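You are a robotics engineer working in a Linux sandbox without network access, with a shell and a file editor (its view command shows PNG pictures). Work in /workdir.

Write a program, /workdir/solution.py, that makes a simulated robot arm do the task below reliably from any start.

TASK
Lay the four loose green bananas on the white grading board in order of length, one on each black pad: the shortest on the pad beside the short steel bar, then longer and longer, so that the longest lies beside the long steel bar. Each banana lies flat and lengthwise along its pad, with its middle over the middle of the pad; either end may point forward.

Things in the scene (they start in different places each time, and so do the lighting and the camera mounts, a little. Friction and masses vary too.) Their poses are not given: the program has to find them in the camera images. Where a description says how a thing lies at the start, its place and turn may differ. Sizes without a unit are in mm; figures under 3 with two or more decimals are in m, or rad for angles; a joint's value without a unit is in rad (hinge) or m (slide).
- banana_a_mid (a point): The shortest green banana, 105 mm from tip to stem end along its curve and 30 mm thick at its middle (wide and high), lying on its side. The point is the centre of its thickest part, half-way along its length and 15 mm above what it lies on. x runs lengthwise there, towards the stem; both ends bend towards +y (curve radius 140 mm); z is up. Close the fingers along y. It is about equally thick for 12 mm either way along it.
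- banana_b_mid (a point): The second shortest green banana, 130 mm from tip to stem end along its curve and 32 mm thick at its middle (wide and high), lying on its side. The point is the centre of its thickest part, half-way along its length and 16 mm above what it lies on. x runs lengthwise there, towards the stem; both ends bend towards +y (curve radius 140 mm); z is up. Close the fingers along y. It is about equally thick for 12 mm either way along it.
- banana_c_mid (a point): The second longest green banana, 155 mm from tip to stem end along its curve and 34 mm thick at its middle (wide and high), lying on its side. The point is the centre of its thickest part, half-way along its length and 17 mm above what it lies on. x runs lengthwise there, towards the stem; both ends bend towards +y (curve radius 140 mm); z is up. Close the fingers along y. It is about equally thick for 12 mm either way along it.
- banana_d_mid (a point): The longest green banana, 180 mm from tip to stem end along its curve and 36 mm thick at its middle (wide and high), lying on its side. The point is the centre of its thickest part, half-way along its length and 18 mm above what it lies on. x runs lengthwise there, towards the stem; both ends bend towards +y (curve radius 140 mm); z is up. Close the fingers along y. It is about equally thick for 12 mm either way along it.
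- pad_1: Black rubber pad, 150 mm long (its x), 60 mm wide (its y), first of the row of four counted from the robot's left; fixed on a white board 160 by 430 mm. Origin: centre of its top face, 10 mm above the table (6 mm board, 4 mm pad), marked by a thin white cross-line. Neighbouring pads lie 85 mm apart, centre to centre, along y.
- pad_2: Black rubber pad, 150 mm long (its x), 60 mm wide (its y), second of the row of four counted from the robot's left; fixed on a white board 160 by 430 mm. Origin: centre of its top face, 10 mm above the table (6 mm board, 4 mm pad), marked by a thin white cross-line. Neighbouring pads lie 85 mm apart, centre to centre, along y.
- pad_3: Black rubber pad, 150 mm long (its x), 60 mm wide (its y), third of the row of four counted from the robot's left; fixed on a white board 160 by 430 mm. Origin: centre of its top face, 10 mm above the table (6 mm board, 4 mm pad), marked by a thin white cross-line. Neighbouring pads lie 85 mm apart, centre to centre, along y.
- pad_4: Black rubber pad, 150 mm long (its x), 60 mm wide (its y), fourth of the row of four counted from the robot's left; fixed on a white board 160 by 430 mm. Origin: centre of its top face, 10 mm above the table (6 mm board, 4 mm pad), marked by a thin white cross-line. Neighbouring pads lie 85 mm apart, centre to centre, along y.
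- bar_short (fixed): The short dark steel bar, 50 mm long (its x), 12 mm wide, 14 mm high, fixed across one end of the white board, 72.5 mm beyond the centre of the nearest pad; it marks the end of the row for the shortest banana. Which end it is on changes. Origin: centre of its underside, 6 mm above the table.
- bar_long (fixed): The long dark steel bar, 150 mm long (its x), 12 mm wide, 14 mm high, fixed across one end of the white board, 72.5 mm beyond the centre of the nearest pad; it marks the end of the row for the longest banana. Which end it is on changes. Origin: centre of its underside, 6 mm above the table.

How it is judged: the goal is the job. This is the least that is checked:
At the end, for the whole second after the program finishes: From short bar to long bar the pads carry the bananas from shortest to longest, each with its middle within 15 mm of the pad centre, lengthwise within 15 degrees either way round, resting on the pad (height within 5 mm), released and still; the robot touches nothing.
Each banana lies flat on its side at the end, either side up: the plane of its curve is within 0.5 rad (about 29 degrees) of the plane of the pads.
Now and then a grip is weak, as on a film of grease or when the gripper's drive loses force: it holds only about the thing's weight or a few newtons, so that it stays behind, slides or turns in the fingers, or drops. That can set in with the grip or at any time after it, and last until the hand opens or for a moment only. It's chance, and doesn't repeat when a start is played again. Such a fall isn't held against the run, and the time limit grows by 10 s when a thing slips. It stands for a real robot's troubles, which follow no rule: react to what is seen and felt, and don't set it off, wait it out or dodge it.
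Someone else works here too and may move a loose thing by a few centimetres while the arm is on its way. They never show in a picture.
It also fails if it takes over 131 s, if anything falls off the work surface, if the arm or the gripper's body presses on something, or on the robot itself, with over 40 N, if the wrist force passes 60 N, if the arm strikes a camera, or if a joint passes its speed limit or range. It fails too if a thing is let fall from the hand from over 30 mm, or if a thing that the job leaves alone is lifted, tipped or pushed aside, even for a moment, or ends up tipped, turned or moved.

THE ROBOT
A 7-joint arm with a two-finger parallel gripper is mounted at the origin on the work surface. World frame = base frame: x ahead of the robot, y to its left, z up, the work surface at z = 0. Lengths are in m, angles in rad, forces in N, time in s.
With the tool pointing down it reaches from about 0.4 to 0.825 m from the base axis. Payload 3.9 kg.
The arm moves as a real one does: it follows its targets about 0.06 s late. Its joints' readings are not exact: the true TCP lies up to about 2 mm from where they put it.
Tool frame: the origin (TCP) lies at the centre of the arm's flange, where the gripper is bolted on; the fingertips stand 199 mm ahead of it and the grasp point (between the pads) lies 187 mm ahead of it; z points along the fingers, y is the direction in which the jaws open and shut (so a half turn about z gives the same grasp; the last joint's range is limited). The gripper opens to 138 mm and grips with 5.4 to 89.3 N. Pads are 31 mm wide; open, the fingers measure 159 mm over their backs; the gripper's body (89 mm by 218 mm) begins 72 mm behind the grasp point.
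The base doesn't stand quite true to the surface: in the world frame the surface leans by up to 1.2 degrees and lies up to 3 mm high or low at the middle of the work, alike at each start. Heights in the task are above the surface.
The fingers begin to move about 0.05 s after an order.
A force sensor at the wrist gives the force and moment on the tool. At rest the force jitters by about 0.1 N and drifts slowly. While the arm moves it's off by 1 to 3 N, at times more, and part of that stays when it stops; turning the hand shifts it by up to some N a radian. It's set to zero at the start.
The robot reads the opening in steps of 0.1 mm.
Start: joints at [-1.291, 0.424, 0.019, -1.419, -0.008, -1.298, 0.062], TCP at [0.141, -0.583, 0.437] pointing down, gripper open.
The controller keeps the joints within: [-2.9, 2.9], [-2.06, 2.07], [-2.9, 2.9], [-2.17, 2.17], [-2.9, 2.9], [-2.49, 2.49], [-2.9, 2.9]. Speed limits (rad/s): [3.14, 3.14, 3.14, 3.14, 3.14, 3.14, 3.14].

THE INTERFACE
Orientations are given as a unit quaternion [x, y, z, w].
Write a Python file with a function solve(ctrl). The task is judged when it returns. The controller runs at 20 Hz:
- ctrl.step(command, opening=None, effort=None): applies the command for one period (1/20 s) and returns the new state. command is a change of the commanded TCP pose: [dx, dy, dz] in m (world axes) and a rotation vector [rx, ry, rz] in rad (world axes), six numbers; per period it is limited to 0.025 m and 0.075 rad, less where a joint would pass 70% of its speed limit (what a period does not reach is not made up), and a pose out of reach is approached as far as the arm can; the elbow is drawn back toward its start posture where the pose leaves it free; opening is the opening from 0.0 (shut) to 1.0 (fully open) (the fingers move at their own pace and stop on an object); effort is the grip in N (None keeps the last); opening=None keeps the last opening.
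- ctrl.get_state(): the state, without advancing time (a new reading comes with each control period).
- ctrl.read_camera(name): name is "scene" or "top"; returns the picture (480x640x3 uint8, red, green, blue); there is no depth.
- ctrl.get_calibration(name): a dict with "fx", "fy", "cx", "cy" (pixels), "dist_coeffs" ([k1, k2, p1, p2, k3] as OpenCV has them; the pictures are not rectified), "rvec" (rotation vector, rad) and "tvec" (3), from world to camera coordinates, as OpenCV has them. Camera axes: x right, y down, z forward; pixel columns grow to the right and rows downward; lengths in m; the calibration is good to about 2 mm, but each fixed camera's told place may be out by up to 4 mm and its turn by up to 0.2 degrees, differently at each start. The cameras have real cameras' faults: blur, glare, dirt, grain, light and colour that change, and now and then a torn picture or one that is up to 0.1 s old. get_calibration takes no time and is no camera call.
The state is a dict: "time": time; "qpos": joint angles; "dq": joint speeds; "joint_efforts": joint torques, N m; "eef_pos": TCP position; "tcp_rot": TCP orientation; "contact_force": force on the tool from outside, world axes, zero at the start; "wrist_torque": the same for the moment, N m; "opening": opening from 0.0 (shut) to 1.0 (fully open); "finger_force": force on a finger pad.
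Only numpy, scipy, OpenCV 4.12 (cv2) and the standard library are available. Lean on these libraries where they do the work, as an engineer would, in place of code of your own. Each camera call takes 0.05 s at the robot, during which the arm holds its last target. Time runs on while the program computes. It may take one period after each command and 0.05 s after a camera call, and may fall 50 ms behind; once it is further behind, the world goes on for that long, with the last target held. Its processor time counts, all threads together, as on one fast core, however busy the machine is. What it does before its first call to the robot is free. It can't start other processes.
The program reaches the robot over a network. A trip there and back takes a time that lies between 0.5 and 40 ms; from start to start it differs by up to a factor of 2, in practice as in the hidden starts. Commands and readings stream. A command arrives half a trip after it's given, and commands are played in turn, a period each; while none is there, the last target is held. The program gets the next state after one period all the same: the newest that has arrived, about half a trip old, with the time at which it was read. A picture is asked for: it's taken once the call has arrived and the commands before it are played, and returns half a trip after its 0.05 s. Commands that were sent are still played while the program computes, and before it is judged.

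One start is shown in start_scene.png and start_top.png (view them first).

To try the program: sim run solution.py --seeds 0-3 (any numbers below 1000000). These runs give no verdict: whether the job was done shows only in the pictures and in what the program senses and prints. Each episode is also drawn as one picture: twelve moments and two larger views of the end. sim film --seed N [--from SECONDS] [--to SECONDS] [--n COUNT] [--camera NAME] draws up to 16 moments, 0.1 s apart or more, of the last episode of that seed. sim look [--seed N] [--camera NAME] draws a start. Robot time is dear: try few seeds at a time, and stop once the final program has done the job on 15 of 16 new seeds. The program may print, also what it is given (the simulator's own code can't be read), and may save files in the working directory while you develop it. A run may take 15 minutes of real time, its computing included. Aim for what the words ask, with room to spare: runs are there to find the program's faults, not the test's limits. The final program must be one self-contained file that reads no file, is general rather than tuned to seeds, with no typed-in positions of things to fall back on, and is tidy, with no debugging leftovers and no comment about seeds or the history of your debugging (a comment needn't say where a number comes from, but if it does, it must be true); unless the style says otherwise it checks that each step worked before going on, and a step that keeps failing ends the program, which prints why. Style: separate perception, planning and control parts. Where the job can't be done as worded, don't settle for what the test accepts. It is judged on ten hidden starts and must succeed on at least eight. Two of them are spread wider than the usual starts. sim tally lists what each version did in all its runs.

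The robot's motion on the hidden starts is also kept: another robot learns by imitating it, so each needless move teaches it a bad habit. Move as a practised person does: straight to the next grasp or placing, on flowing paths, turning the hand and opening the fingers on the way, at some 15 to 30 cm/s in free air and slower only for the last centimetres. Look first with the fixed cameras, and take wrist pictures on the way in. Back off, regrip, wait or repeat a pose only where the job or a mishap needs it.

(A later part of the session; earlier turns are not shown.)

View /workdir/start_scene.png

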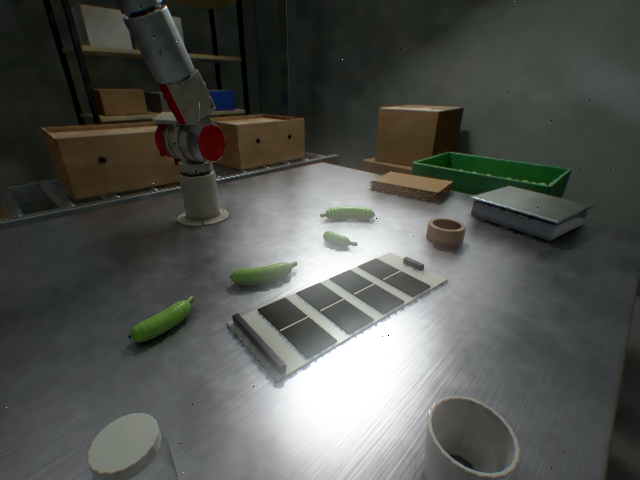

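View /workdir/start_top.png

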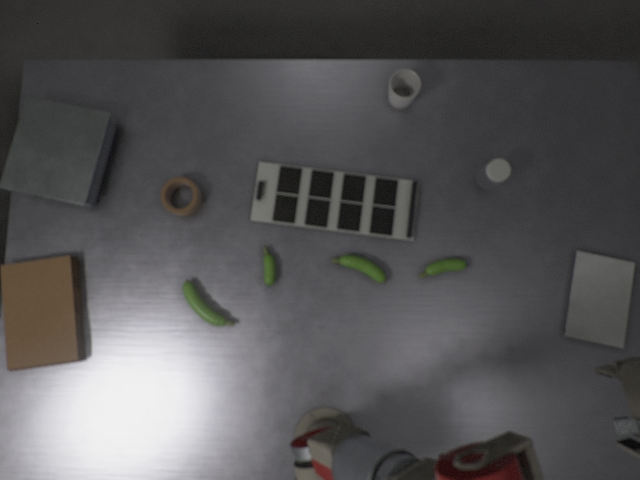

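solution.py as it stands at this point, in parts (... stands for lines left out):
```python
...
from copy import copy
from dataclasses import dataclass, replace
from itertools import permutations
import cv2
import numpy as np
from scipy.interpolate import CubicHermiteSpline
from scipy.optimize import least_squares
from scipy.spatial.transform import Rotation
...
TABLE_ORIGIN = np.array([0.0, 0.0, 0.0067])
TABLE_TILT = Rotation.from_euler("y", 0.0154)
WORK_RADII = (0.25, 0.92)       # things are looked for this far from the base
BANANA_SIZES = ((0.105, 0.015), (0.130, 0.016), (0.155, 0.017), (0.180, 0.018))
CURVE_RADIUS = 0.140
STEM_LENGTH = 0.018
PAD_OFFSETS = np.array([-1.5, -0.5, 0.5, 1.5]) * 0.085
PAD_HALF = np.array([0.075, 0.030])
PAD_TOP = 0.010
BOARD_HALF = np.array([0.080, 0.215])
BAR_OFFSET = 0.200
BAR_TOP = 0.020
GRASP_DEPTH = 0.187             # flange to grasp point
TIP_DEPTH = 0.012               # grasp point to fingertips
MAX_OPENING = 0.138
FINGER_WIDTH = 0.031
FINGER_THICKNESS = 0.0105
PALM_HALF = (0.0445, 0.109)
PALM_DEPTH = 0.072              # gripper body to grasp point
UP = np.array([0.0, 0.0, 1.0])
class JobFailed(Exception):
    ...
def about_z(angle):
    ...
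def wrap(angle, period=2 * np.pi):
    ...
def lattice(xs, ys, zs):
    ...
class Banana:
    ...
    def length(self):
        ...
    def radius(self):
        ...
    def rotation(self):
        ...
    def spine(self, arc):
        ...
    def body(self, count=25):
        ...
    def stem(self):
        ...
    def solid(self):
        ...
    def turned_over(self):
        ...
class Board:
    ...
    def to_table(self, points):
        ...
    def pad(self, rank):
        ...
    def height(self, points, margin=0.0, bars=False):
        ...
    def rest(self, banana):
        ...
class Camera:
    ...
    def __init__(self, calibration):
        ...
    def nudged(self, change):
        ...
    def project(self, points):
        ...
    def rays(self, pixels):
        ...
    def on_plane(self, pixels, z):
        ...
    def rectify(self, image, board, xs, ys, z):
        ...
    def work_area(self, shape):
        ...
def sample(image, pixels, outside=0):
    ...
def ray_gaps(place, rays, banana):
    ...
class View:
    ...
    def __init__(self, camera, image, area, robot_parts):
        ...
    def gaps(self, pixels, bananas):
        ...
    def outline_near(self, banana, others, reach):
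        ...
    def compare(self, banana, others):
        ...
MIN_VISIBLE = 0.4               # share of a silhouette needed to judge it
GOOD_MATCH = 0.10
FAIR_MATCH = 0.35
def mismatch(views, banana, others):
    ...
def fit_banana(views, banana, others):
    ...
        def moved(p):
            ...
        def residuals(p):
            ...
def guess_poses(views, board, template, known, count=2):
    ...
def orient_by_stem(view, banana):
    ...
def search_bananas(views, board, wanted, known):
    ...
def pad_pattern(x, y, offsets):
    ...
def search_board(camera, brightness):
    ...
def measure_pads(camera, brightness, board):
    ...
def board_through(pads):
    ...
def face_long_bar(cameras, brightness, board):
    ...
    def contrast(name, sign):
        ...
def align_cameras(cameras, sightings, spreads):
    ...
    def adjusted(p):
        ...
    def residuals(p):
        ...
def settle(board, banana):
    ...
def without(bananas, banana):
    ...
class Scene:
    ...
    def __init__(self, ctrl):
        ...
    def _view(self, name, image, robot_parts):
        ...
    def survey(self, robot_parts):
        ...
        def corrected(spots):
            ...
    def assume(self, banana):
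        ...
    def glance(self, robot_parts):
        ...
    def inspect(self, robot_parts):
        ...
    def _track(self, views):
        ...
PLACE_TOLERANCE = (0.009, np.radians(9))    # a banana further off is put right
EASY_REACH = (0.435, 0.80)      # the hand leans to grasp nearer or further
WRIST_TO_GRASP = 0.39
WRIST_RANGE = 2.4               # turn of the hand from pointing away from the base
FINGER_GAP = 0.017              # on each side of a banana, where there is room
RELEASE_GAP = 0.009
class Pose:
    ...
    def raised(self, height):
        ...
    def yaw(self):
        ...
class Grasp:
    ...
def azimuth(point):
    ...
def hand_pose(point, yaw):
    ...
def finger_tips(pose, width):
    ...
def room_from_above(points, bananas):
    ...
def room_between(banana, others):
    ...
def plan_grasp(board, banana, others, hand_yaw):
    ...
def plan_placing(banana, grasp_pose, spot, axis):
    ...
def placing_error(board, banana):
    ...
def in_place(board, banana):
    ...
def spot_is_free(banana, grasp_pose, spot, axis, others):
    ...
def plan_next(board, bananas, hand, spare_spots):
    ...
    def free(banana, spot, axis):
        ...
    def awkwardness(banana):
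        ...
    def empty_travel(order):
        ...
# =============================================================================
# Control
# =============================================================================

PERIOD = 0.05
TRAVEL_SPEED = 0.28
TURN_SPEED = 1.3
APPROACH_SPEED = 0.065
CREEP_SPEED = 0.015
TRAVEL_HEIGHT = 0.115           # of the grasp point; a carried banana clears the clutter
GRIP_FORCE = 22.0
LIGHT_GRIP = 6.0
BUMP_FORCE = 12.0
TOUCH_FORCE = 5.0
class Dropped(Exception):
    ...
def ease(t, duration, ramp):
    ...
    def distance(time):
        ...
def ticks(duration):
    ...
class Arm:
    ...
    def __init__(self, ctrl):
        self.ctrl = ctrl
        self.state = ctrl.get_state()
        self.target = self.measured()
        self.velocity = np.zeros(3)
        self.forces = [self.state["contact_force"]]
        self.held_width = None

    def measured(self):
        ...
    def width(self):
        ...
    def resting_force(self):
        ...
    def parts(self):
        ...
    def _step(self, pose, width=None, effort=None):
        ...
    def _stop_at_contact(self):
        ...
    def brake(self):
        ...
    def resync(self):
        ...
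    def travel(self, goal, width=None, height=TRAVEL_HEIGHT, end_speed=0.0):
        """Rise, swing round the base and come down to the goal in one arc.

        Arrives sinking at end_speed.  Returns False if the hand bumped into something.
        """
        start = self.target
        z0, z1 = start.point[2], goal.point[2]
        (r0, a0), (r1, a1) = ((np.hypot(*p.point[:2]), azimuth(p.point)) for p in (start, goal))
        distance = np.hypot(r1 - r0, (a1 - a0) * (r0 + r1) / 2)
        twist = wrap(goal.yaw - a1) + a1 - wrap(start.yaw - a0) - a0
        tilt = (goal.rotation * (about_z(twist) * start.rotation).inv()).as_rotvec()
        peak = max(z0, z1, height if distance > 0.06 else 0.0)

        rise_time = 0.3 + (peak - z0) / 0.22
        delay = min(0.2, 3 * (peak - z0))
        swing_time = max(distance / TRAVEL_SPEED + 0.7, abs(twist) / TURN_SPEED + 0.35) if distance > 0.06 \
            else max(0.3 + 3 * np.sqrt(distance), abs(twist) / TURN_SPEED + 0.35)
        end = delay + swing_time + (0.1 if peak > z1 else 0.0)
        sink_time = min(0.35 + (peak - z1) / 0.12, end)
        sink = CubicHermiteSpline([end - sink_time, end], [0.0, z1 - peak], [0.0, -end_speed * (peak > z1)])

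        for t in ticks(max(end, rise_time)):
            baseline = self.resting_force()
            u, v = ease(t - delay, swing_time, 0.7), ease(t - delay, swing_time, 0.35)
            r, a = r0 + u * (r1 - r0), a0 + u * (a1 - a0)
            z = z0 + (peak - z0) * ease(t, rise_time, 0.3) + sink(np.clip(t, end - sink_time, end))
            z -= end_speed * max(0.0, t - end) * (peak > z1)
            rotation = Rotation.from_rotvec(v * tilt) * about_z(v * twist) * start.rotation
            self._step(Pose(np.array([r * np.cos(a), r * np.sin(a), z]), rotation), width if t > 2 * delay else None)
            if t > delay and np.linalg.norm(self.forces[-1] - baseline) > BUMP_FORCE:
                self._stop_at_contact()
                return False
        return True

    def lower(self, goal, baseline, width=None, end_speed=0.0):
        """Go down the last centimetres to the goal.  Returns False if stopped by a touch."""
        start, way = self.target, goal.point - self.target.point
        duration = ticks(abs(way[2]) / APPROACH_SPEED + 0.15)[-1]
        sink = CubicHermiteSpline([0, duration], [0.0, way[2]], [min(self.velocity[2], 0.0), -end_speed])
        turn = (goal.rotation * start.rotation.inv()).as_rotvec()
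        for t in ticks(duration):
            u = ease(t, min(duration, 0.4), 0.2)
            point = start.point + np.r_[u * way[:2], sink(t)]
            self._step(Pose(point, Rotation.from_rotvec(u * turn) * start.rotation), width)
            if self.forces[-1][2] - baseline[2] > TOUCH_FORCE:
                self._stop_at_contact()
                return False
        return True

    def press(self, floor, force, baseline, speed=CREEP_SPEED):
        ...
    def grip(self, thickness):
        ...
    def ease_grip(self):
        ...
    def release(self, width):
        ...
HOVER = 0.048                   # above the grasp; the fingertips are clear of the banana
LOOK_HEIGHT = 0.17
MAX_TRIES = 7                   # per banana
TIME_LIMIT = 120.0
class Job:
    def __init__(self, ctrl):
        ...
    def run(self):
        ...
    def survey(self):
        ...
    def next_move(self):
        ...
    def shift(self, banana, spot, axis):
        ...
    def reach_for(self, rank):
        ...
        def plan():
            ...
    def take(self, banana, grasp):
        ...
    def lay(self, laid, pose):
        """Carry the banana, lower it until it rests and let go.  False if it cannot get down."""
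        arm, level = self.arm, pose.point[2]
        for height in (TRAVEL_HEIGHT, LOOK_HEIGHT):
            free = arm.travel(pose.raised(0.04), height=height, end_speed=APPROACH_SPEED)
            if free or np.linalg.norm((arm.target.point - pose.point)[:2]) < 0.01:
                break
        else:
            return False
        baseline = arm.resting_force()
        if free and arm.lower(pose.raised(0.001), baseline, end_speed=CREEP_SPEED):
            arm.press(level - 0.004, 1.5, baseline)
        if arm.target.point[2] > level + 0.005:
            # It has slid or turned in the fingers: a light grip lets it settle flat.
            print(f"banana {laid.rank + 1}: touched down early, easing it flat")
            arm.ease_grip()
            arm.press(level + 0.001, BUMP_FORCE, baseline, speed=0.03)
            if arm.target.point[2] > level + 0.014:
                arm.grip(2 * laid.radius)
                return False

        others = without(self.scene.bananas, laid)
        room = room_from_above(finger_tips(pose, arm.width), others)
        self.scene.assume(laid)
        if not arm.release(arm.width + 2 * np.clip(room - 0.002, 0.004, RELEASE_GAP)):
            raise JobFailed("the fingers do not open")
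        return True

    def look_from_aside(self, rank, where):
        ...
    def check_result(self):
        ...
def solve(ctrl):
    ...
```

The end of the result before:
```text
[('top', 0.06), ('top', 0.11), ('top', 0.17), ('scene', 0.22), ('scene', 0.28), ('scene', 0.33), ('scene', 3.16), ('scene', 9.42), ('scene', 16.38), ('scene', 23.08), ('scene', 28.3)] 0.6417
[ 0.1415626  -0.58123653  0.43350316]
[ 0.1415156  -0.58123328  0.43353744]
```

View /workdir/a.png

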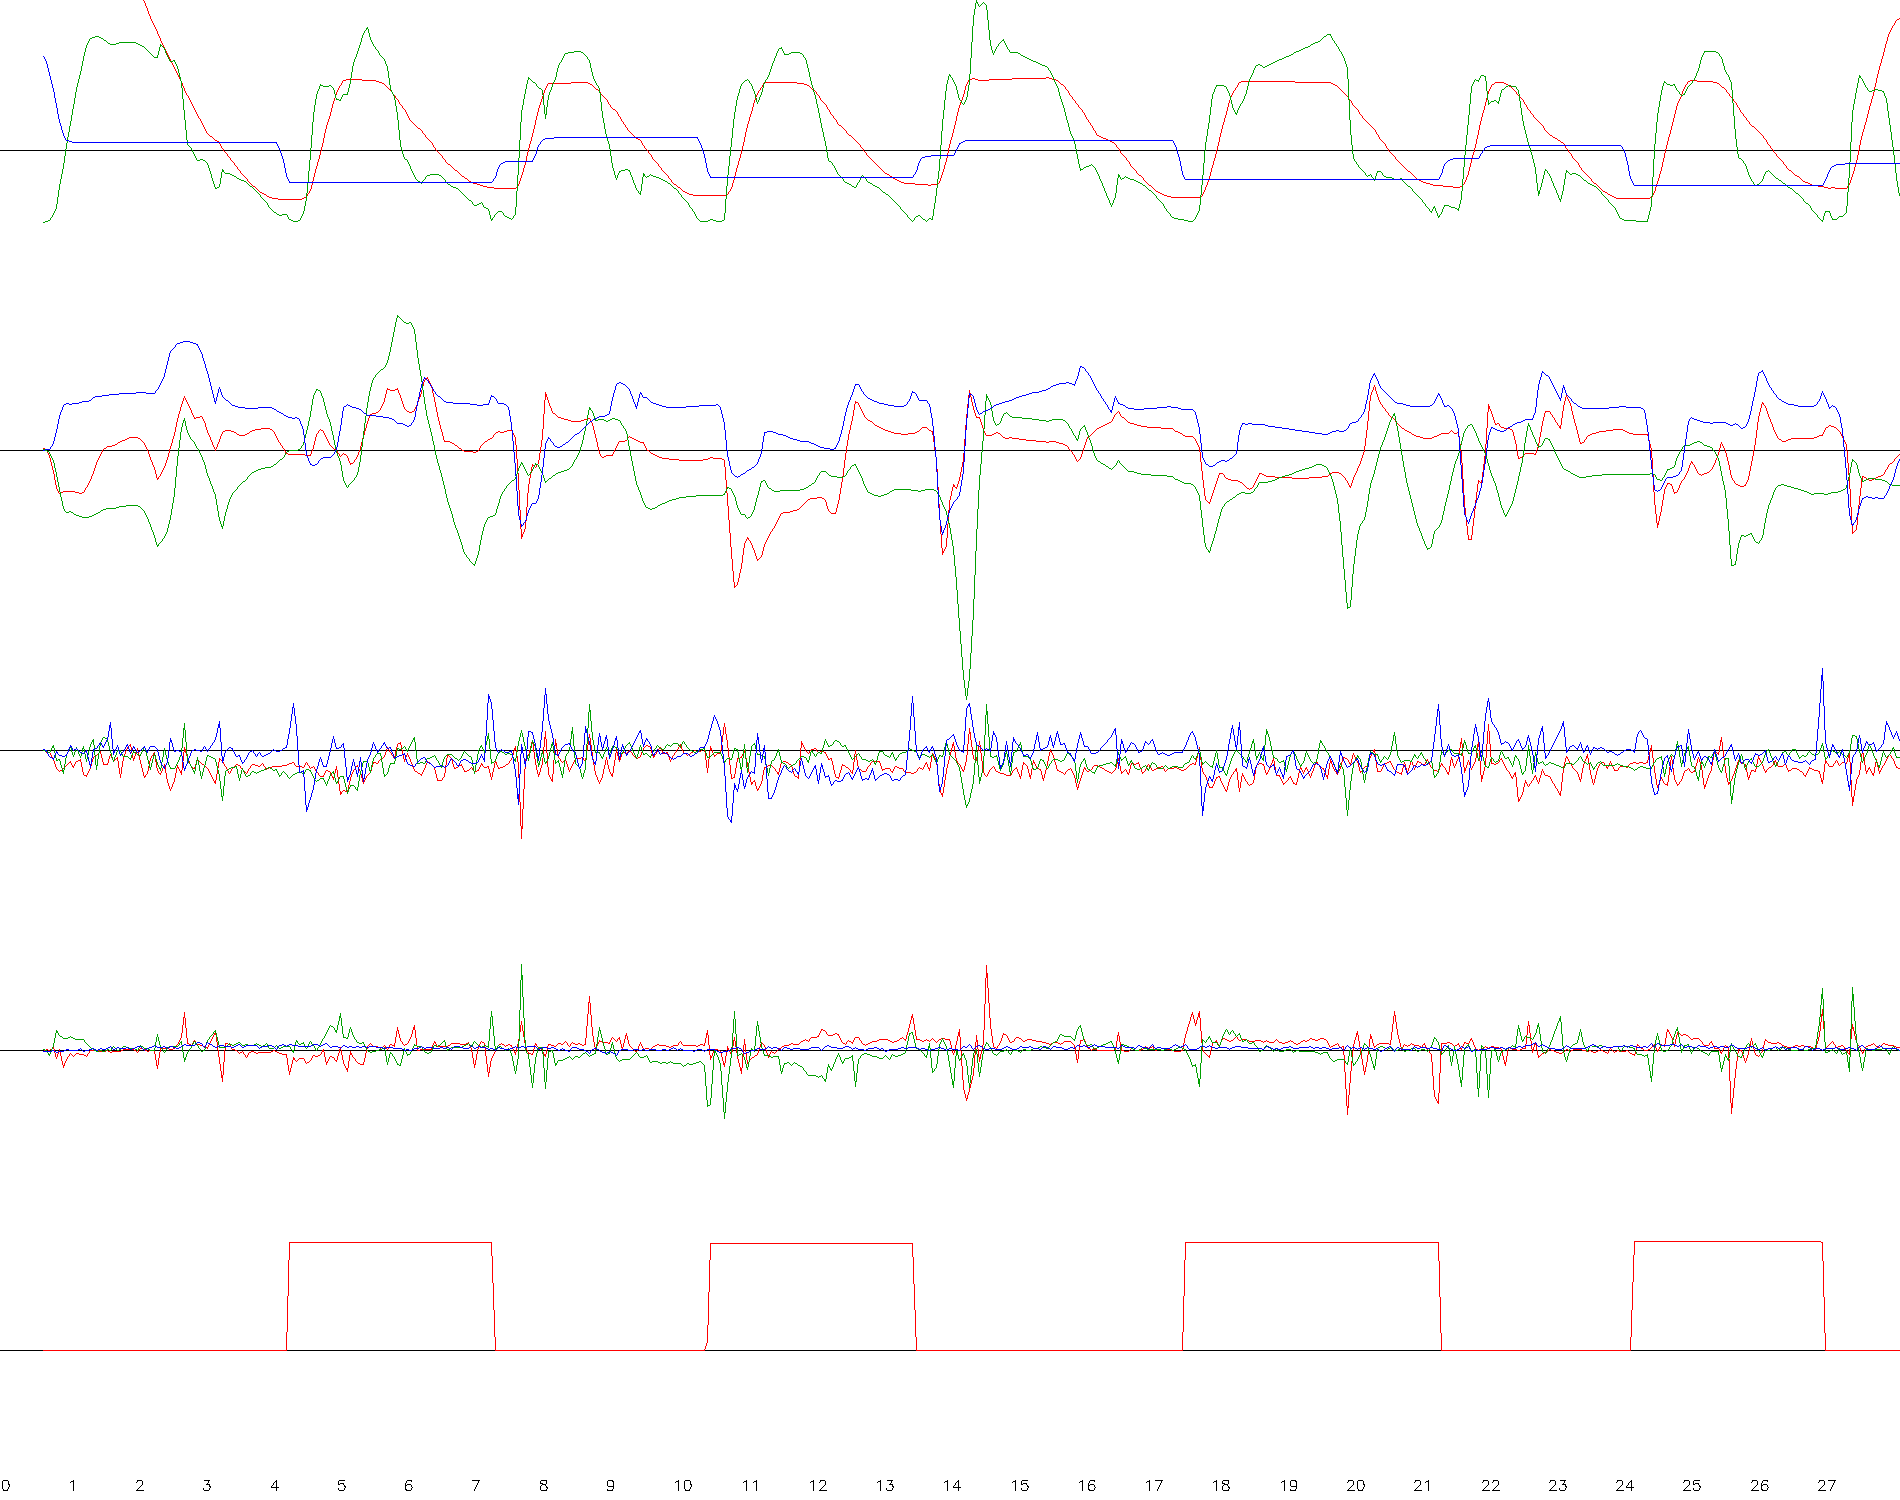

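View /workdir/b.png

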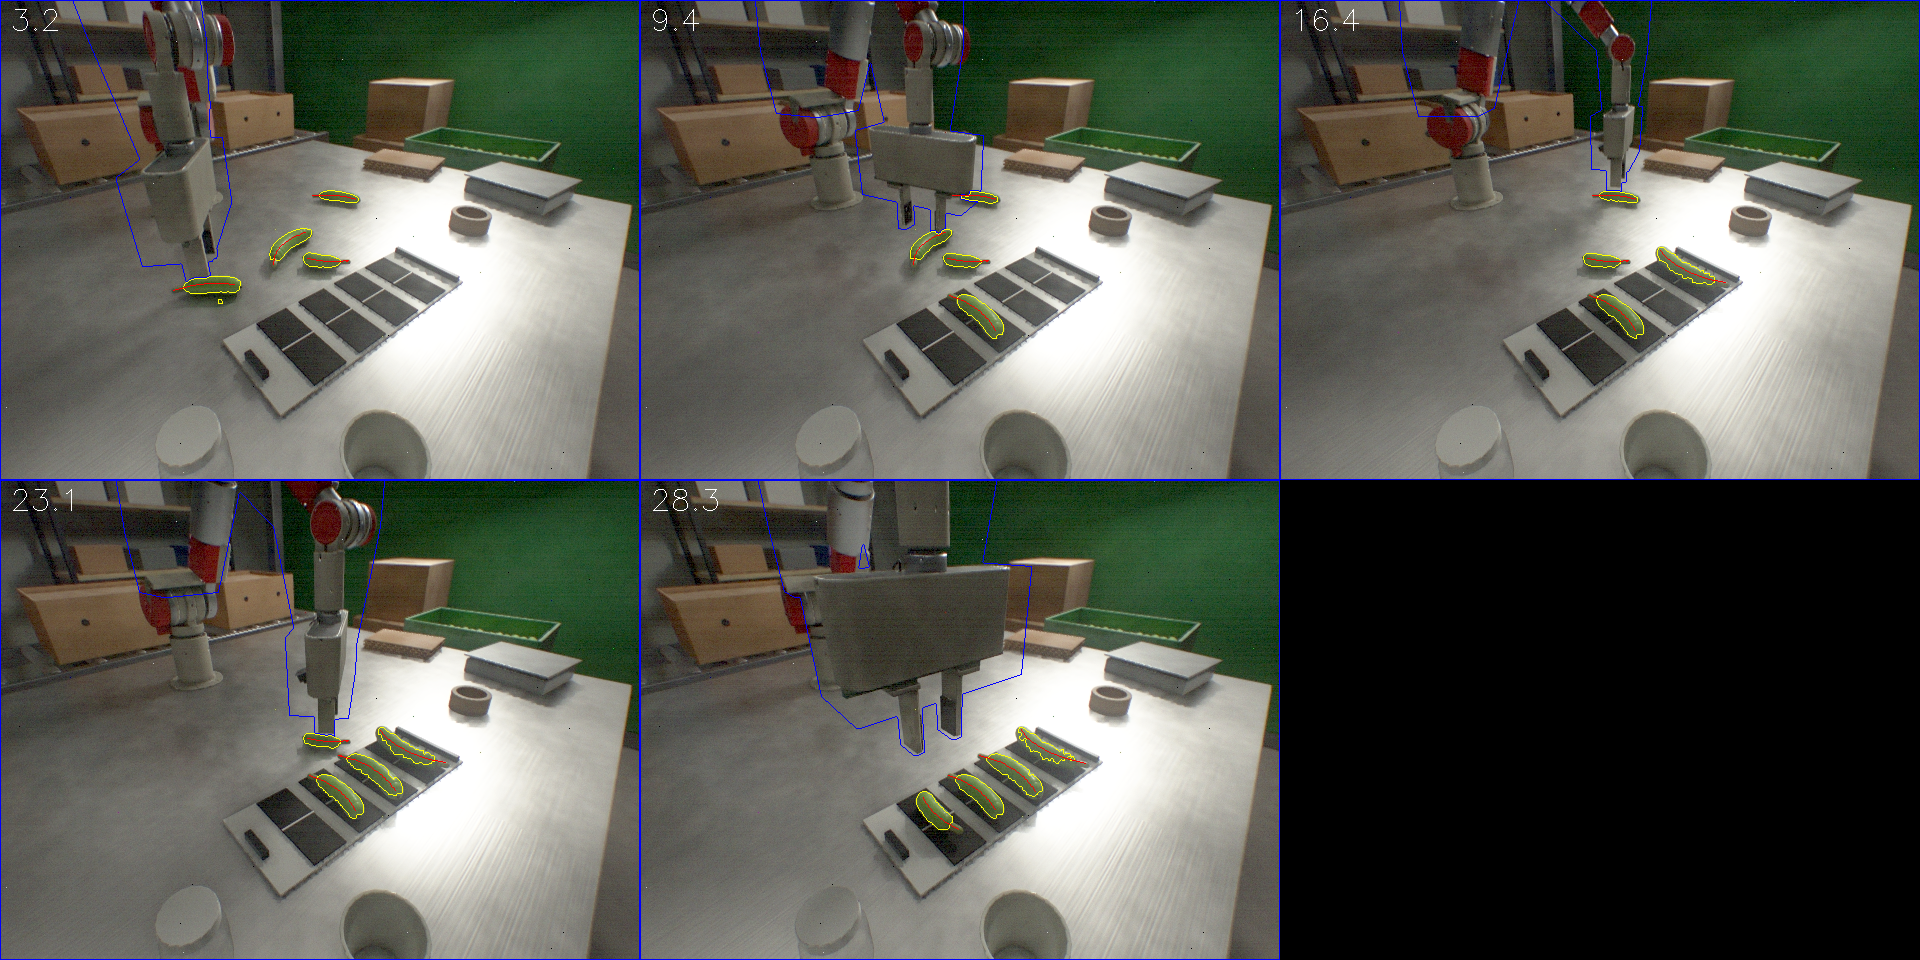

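```bash
cd /workdir; cat > ed.py <<'E'
class Ed:
    def __init__(s): s.s=open('solution.py').read()
    def __call__(s,a,b):
        assert s.s.count(a)==1,(s.s.count(a),a)
        s.s=s.s.replace(a,b);open('solution.py','w').write(s.s)
    def between(s,a,b,t):
        i=s.s.index(a);j=s.s.index(b,i);s.s=s.s[:i]+t+s.s[j:];open('solution.py','w').write(s.s)
E
python3 - <<'E'
from ed import Ed
r=Ed()
r('''        self.state = ctrl.get_state()
        self.target = self.measured()
        self.velocity''','''        self.state = ctrl.step(np.zeros(6))     # the arm takes up its commanded pose
        self.target = self.measured()
        self.velocity''')
r.between("def ease(","def ticks",'''def ease(t, duration, ramp_up, ramp_down):
    """Progress from 0 to 1: smooth speeding up, a steady part and smooth slowing down."""
    ramp_up, ramp_down = np.array([ramp_up, ramp_down]) * min(1.0, duration / (ramp_up + ramp_down))

    def distance(time, ramp):
        u = np.clip(time / ramp, 0, 1)
        return ramp * (u ** 3 - u ** 4 / 2) + np.maximum(time - ramp, 0)

    return ((distance(t, ramp_up) - distance(t - duration + ramp_down, ramp_down))
            / (duration - (ramp_up + ramp_down) / 2))


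''')
r.between("        rise_time =","            r, a = r0",'''        rise_time = 0.3 + (peak - z0) / 0.22
        delay = min(0.2, 3 * (peak - z0))
        swing_time = max(min(0.3 + 3 * np.sqrt(distance), 1.15), distance / TRAVEL_SPEED + 0.85,
                         abs(twist) / TURN_SPEED + 0.35) if distance > 0.06 \\
            else max(0.3 + 3 * np.sqrt(distance), abs(twist) / TURN_SPEED + 0.35)
        end = delay + swing_time
        sink_time = min(0.3 + (peak - z1) / 0.15, end)
        sink = CubicHermiteSpline([end - sink_time, end], [0.0, z1 - peak], [0.0, -end_speed * (peak > z1)])

        for t in ticks(max(end, rise_time)):
            baseline = self.resting_force()
            u, v = ease(t - delay, swing_time, 0.6, 1.1), ease(t - delay, swing_time, 0.35, 0.35)
''')
r('''        swing_time = max(min(0.3 + 3 * np.sqrt(distance), 1.15), distance / TRAVEL_SPEED + 0.85,
                         abs(twist) / TURN_SPEED + 0.35) if distance > 0.06 \\
            else max(0.3 + 3 * np.sqrt(distance), abs(twist) / TURN_SPEED + 0.35)
''','''        swing_time = max(min(0.3 + 3.2 * np.sqrt(distance), distance / TRAVEL_SPEED + 0.85),
                         distance / TRAVEL_SPEED + 0.85 * (distance > 0.06), abs(twist) / TURN_SPEED + 0.35)
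''')
r('''max(min(0.3 + 3.2 * np.sqrt(distance), distance / TRAVEL_SPEED + 0.85),
                         distance / TRAVEL_SPEED + 0.85 * (distance > 0.06), abs''','''max(distance / TRAVEL_SPEED + min(0.85, 0.3 + 10 * distance), abs''')
r("ease(t, rise_time, 0.3)","ease(t, rise_time, 0.3, 0.3)")
r('''        for t in ticks(duration):
            u = ease(t, min(duration, 0.4), 0.2)
''','''        t, patience = 0.0, 0.8
        while t < duration - 1e-6:
            # The base sways for a moment after a swing: go slowly near the goal while it does.
            sway = np.linalg.norm((self.measured().point - self.target.point)[:2])
            wait = patience > 0 and sway > max_sway and self.target.point[2] < goal.point[2] + 0.010
            patience -= wait * PERIOD
            t = min(t + PERIOD * (0.2 if wait else 1.0), duration)
            u = ease(t, min(duration, 0.4), 0.2, 0.2)
''')
r("width=None, end_speed=0.0):\n        \"\"\"Go down","width=None, end_speed=0.0, max_sway=np.inf):\n        \"\"\"Go down")
r("baseline, end_speed=CREEP_SPEED)","baseline, end_speed=CREEP_SPEED, max_sway=0.004)")
r("pose.raised(0.04)","pose.raised(0.03)")
r("APPROACH_SPEED = 0.065","APPROACH_SPEED = 0.07")
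E
sed -i 's/r=_Rec(ctrl);oi=/r=_Rec(ctrl);oi=/; s/_J\[0\].arm.target.point))/_J[0].arm.target.point)) if _J else 0/' mkdbg.sh; ./mkdbg.sh; sim run dbg.py --seeds 2-9 | grep -v drawn
```

```text
seed 2: ran (39.41 s, 0.51 s of it while the program computed)
  peaks (forces smoothed over 0.04 s; joint_speed as a share of its limit): {'wrist_N': 7.23, 'joint_speed': 0.25}; upsets: ['banana_a was moved 19 mm at 14.2 s']
  printed:
    4.17 grip 0.034 35.3 ff 21.4 err [ 0.6 -1.3  3. ]
    7.42   release w 35.3 err [ 1.4 -3.4  5.6] z 29.9 F [-1.6  0.7  5.3]
    10.48 grip 0.036 37.1 ff 21.8 err [ 0.2 -3.8  3.6]
    12.93   release w 37.1 err [ 1.5 -3.3  4.9] z 31.7 F [-0.1  0.3  0.2]
    banana 1: has moved, following it
    17.42 grip 0.03 31.0 ff 22.0 err [ 1.3 -3.   3.7]
    21.07   release w 30.5 err [ 1.3 -3.3  4.8] z 29.5 F [-0.4  0.7  1.6]
    24.32 grip 0.032 32.7 ff 21.9 err [ 0.  -3.7  2.9]
    27.27   release w 32.7 err [ 1.5 -3.3  5.2] z 28.5 F [0.1 0.4 4. ]
    30.38 grip 0.036 37.9 ff 20.9 err [ 1.3 -3.6  3.7]
    31.98   release w 37.9 err [ 0.  -1.9  4.9] z 31.6 F [-1.1  0.4  3. ]
    35.19 grip 0.036 40.6 ff 20.4 err [ 1.3 -3.5  3.6]
    36.79   release w 40.6 err [ 1.  -3.3  4.9] z 31.6 F [-1.1  0.8  3.7]
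    Done. Seen off their pads by 1 mm / 2 deg, 1 mm / 1 deg, 1 mm / 0 deg, 4 mm / 2 deg
    log 0.0035
seed 3: ran (83.46 s, 4.42 s of it while the program computed)
  peaks (forces smoothed over 0.04 s; joint_speed as a share of its limit): {'wrist_N': 7.54, 'joint_speed': 0.39}; upsets: ['banana_a was moved 25 mm at 2.2 s']
  printed:
    4.41 grip 0.036 37.0 ff 21.8 err [-0.8 -3.1  3.2]
    7.86   release w 37.0 err [ 1.1 -3.2  5. ] z 31.0 F [-0.3 -0.1  1.7]
    11.13 grip 0.034 34.9 ff 21.6 err [ 1.  -3.   3.4]
    13.83   release w 34.9 err [ 1.3 -1.2  4.8] z 30.6 F [-0.4  0.5  3.2]
    17.97 grip 0.032 32.7 ff 21.9 err [-1.2 -3.6  2.2]
    21.87   release w 32.7 err [1.  3.4 4.2] z 28.2 F [-1.1  2.6  3.3]
    25.07 grip 0.03 30.5 ff 21.6 err [-1.5 -4.5  2.8]
    27.67   release w 30.5 err [ 1.6 -0.8  5. ] z 27.5 F [-0.2  0.6  1.3]
    31.23 grip 0.036 37.4 ff 21.5 err [ 0.4 -3.3  3.4]
    33.23   release w 37.4 err [ 1.1 -3.6  5.4] z 31.4 F [-0.7  0.2  1.7]
    41.39 grip 0.036 37.1 ff 21.6 err [ 1.1 -3.2  3.6]
    43.29   release w 37.1 err [ 1.5 -3.1  5.5] z 31.5 F [-1.2  0.1  3. ]
    46.84 grip 0.036 40.1 ff 20.7 err [ 1.4 -2.8  3.6]
    48.84   release w 40.1 err [ 0.9 -3.6  5. ] z 31.7 F [-0.3  0.2  0.3]
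    banana 4: has moved, following it
    58.23 grip 0.036 0.5 ff 12.0 err [-1.2 -4.   2.4]
    banana 4: not between the fingers
    58.23   release w 0.5 err [-1.2 -4.   2.4] z 30.4 F [-1.5  0.5  2.4]
    65.55 grip 0.036 36.3 ff 22.0 err [ 1.  -3.2  3.6]
    67.5   release w 36.3 err [ 1.9 -2.8  5.5] z 31.5 F [-1.2  0.4  2.7]
    70.88 grip 0.036 37.2 ff 21.5 err [ 1.4 -2.9  3.6]
    72.72   release w 37.2 err [ 1.  -2.7  5. ] z 31.7 F [-0.7  0.3  0.5]
    75.78 grip 0.032 32.9 ff 21.4 err [ 1.4 -2.9  3.6]
    77.43   release w 32.9 err [ 1.8 -3.3  4.8] z 29.6 F [-0.1  0.1  4.5]
    Stopped: banana 4 is still not on its pad after 7 tries.
    log 0.0201
seed 4: ran (30.76 s, 0.39 s of it while the program computed)
  peaks (forces smoothed over 0.04 s; joint_speed as a share of its limit): {'wrist_N': 6.13, 'joint_speed': 0.33}
  printed:
    3.9 grip 0.03 30.5 ff 21.6 err [0.5 0.  2.7]
    7.9   release w 30.5 err [ 1.3 -3.5  5.2] z 28.5 F [-0.1  0.4  3.2]
    11.17 grip 0.034 34.8 ff 21.9 err [ 1.1 -2.3  3.5]
    13.62   release w 34.8 err [ 1.2 -3.4  4.8] z 30.6 F [-0.2  0.4  4.7]
    17.18 grip 0.036 37.1 ff 21.8 err [ 1.3 -3.2  3.7]
    20.18   release w 37.1 err [ 1.8 -4.8  5.1] z 31.8 F [ 0.6 -0.2  1.4]
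    24.24 grip 0.032 32.7 ff 21.9 err [ 1.2 -2.6  3.4]
    28.14   release w 32.7 err [ 1.3 -3.4  5.6] z 29.6 F [-0.7  0.4  4.4]
    Done. Seen off their pads by 1 mm / 0 deg, 2 mm / 0 deg, 3 mm / 0 deg, 6 mm / 0 deg
    log 0.0161
seed 5: ran (29.61 s, 0.36 s of it while the program computed)
  peaks (forces smoothed over 0.04 s; joint_speed as a share of its limit): {'wrist_N': 6.79, 'joint_speed': 0.31}
  printed:
    4.26 grip 0.036 36.7 ff 21.7 err [-4.6 -7.2  3.1]
    7.66   release w 36.7 err [ 1.1 -3.   4.8] z 30.8 F [-0.7  0.   1.3]
    10.82 grip 0.032 32.7 ff 21.8 err [ 0.9 -3.2  3.7]
    13.47   release w 32.7 err [ 1.4 -3.2  5.7] z 29.7 F [-1.7 -0.2  5.2]
    16.57 grip 0.03 30.4 ff 21.7 err [ 0.  -1.3  3.1]
    19.07   release w 30.4 err [ 1.4 -3.3  5.3] z 29.3 F [-1.2 -0.5  2.4]
    23.09 grip 0.034 34.8 ff 21.6 err [ 0.1 -3.7  3.1]
    26.99   release w 34.8 err [ 1.4 -3.4  5.1] z 30.1 F [-0.3  0.5  2.3]
    Done. Seen off their pads by 4 mm / 0 deg, 1 mm / 0 deg, 3 mm / 2 deg, 4 mm / 1 deg
    log 0.0138
seed 6: ran (33.57 s, 1.47 s of it while the program computed)
  peaks (forces smoothed over 0.04 s; joint_speed as a share of its limit): {'wrist_N': 4.17, 'joint_speed': 0.32}
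  printed:
    5.13 grip 0.03 30.4 ff 21.7 err [-0.7 -3.6  3.3]
    8.48   release w 30.4 err [ 1.5 -3.1  5.1] z 29.1 F [-0.8  0.2  2.4]
    12.43 grip 0.032 32.7 ff 21.7 err [ 0.6 -3.6  3.7]
    banana 2: slipped out at the lift
    banana 2: has moved, following it
    15.85 grip 0.032 33.3 ff 21.3 err [ 0.9 -3.1  3.6]
    19.15   release w 33.3 err [ 1.5 -3.7  4.8] z 29.6 F [-1.4  0.5  2.3]
    22.46 grip 0.036 37.0 ff 21.8 err [ 1.1 -3.6  3.6]
    25.26   release w 37.0 err [ 1.6 -1.4  5. ] z 31.8 F [-1.1  0.6  1.9]
    28.32 grip 0.034 34.5 ff 22.5 err [-0.7 -3.4  3.2]
    30.82   release w 34.5 err [ 1.5 -3.2  5.2] z 30.2 F [-0.7  0.1  3.4]
    Done. Seen off their pads by 1 mm / 5 deg, 1 mm / 2 deg, 7 mm / 4 deg, 5 mm / 0 deg
    log 0.0040
seed 7: ran (30.35 s, 0.38 s of it while the program computed)
  peaks (forces smoothed over 0.04 s; joint_speed as a share of its limit): {'wrist_N': 6.69, 'joint_speed': 0.32}
  printed:
    3.87 grip 0.034 34.8 ff 21.9 err [-0.6 -3.1  3.2]
    7.42   release w 34.8 err [ 1.2 -3.3  4.9] z 29.9 F [-0.5  0.6  1.1]
    10.43 grip 0.03 30.9 ff 21.4 err [-0.1 -1.3  3.1]
    13.28   release w 30.8 err [ 1.3 -3.4  5.4] z 29.4 F [-1.1  0.6  4. ]
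    16.54 grip 0.036 37.0 ff 21.8 err [ 1.5 -2.4  3.7]
    19.89   release w 37.0 err [ 1.2 -3.2  5.5] z 31.5 F [-0.4  0.7  3.7]
    23.86 grip 0.032 32.9 ff 20.9 err [-0.  -3.6  3.2]
    27.71   release w 32.9 err [ 1.4 -2.9  5.2] z 29.2 F [-0.9  1.3  3.9]
    Done. Seen off their pads by 3 mm / 0 deg, 6 mm / 4 deg, 1 mm / 1 deg, 2 mm / 1 deg
    log 0.0141
seed 8: ran (29.06 s, 0.28 s of it while the program computed)
  peaks (forces smoothed over 0.04 s; joint_speed as a share of its limit): {'wrist_N': 6.58, 'joint_speed': 0.25}; upsets: ['banana_a was moved 16 mm at 8.7 s']
  printed:
    4.33 grip 0.032 32.3 ff 21.6 err [-1.1 -3.6  3.4]
    7.72   release w 32.3 err [0.2 2.  4.3] z 29.0 F [0.6 2.6 4.1]
    banana 1: has moved, following it
    11.65 grip 0.03 30.4 ff 21.8 err [ 1.  -3.4  3.7]
    14.0   release w 30.4 err [ 1.7 -2.3  4.9] z 29.7 F [1.2 0.9 1.7]
    17.57 grip 0.034 34.8 ff 21.9 err [ 1.3 -2.5  3.5]
    20.92   release w 34.8 err [ 1.7 -3.   5.7] z 30.7 F [1.1 0.7 4.5]
    23.98 grip 0.036 37.1 ff 21.6 err [-0.4 -3.6  3.1]
    26.43   release w 37.1 err [ 1.4 -2.8  5.1] z 31.1 F [0.7 0.7 2.8]
    Done. Seen off their pads by 3 mm / 4 deg, 2 mm / 0 deg, 3 mm / 2 deg, 3 mm / 0 deg
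    log 0.0148
seed 9: ran (30.06 s, 0.48 s of it while the program computed)
  peaks (forces smoothed over 0.04 s; joint_speed as a share of its limit): {'wrist_N': 5.56, 'joint_speed': 0.26}; upsets: ['banana_a was moved 22 mm at 5.6 s']
  printed:
    4.43 grip 0.032 32.9 ff 21.5 err [2.1 1.6 2.8]
    7.78   release w 32.9 err [ 1.6 -3.   5.4] z 28.6 F [-1.5  0.5  3. ]
    banana 1: has moved, following it
    11.72 grip 0.03 30.8 ff 21.3 err [ 0.6 -3.7  3.5]
    14.43   release w 30.8 err [ 1.6 -3.1  4.7] z 29.5 F [-0.3  0.2  2.7]
    17.73 grip 0.034 34.9 ff 21.5 err [ 0.6 -3.6  3.4]
    20.88   release w 34.9 err [ 1.4 -4.6  4.7] z 30.5 F [-0.9  1.2  4.7]
    24.3 grip 0.036 37.1 ff 21.8 err [ 0.1 -3.8  3.6]
    27.4   release w 37.1 err [2.3 0.  4.9] z 31.7 F [ 0.7 -0.2  4.3]
    Done. Seen off their pads by 1 mm / 2 deg, 4 mm / 1 deg, 2 mm / 1 deg, 3 mm / 0 deg
    log 0.0233
8 run
```

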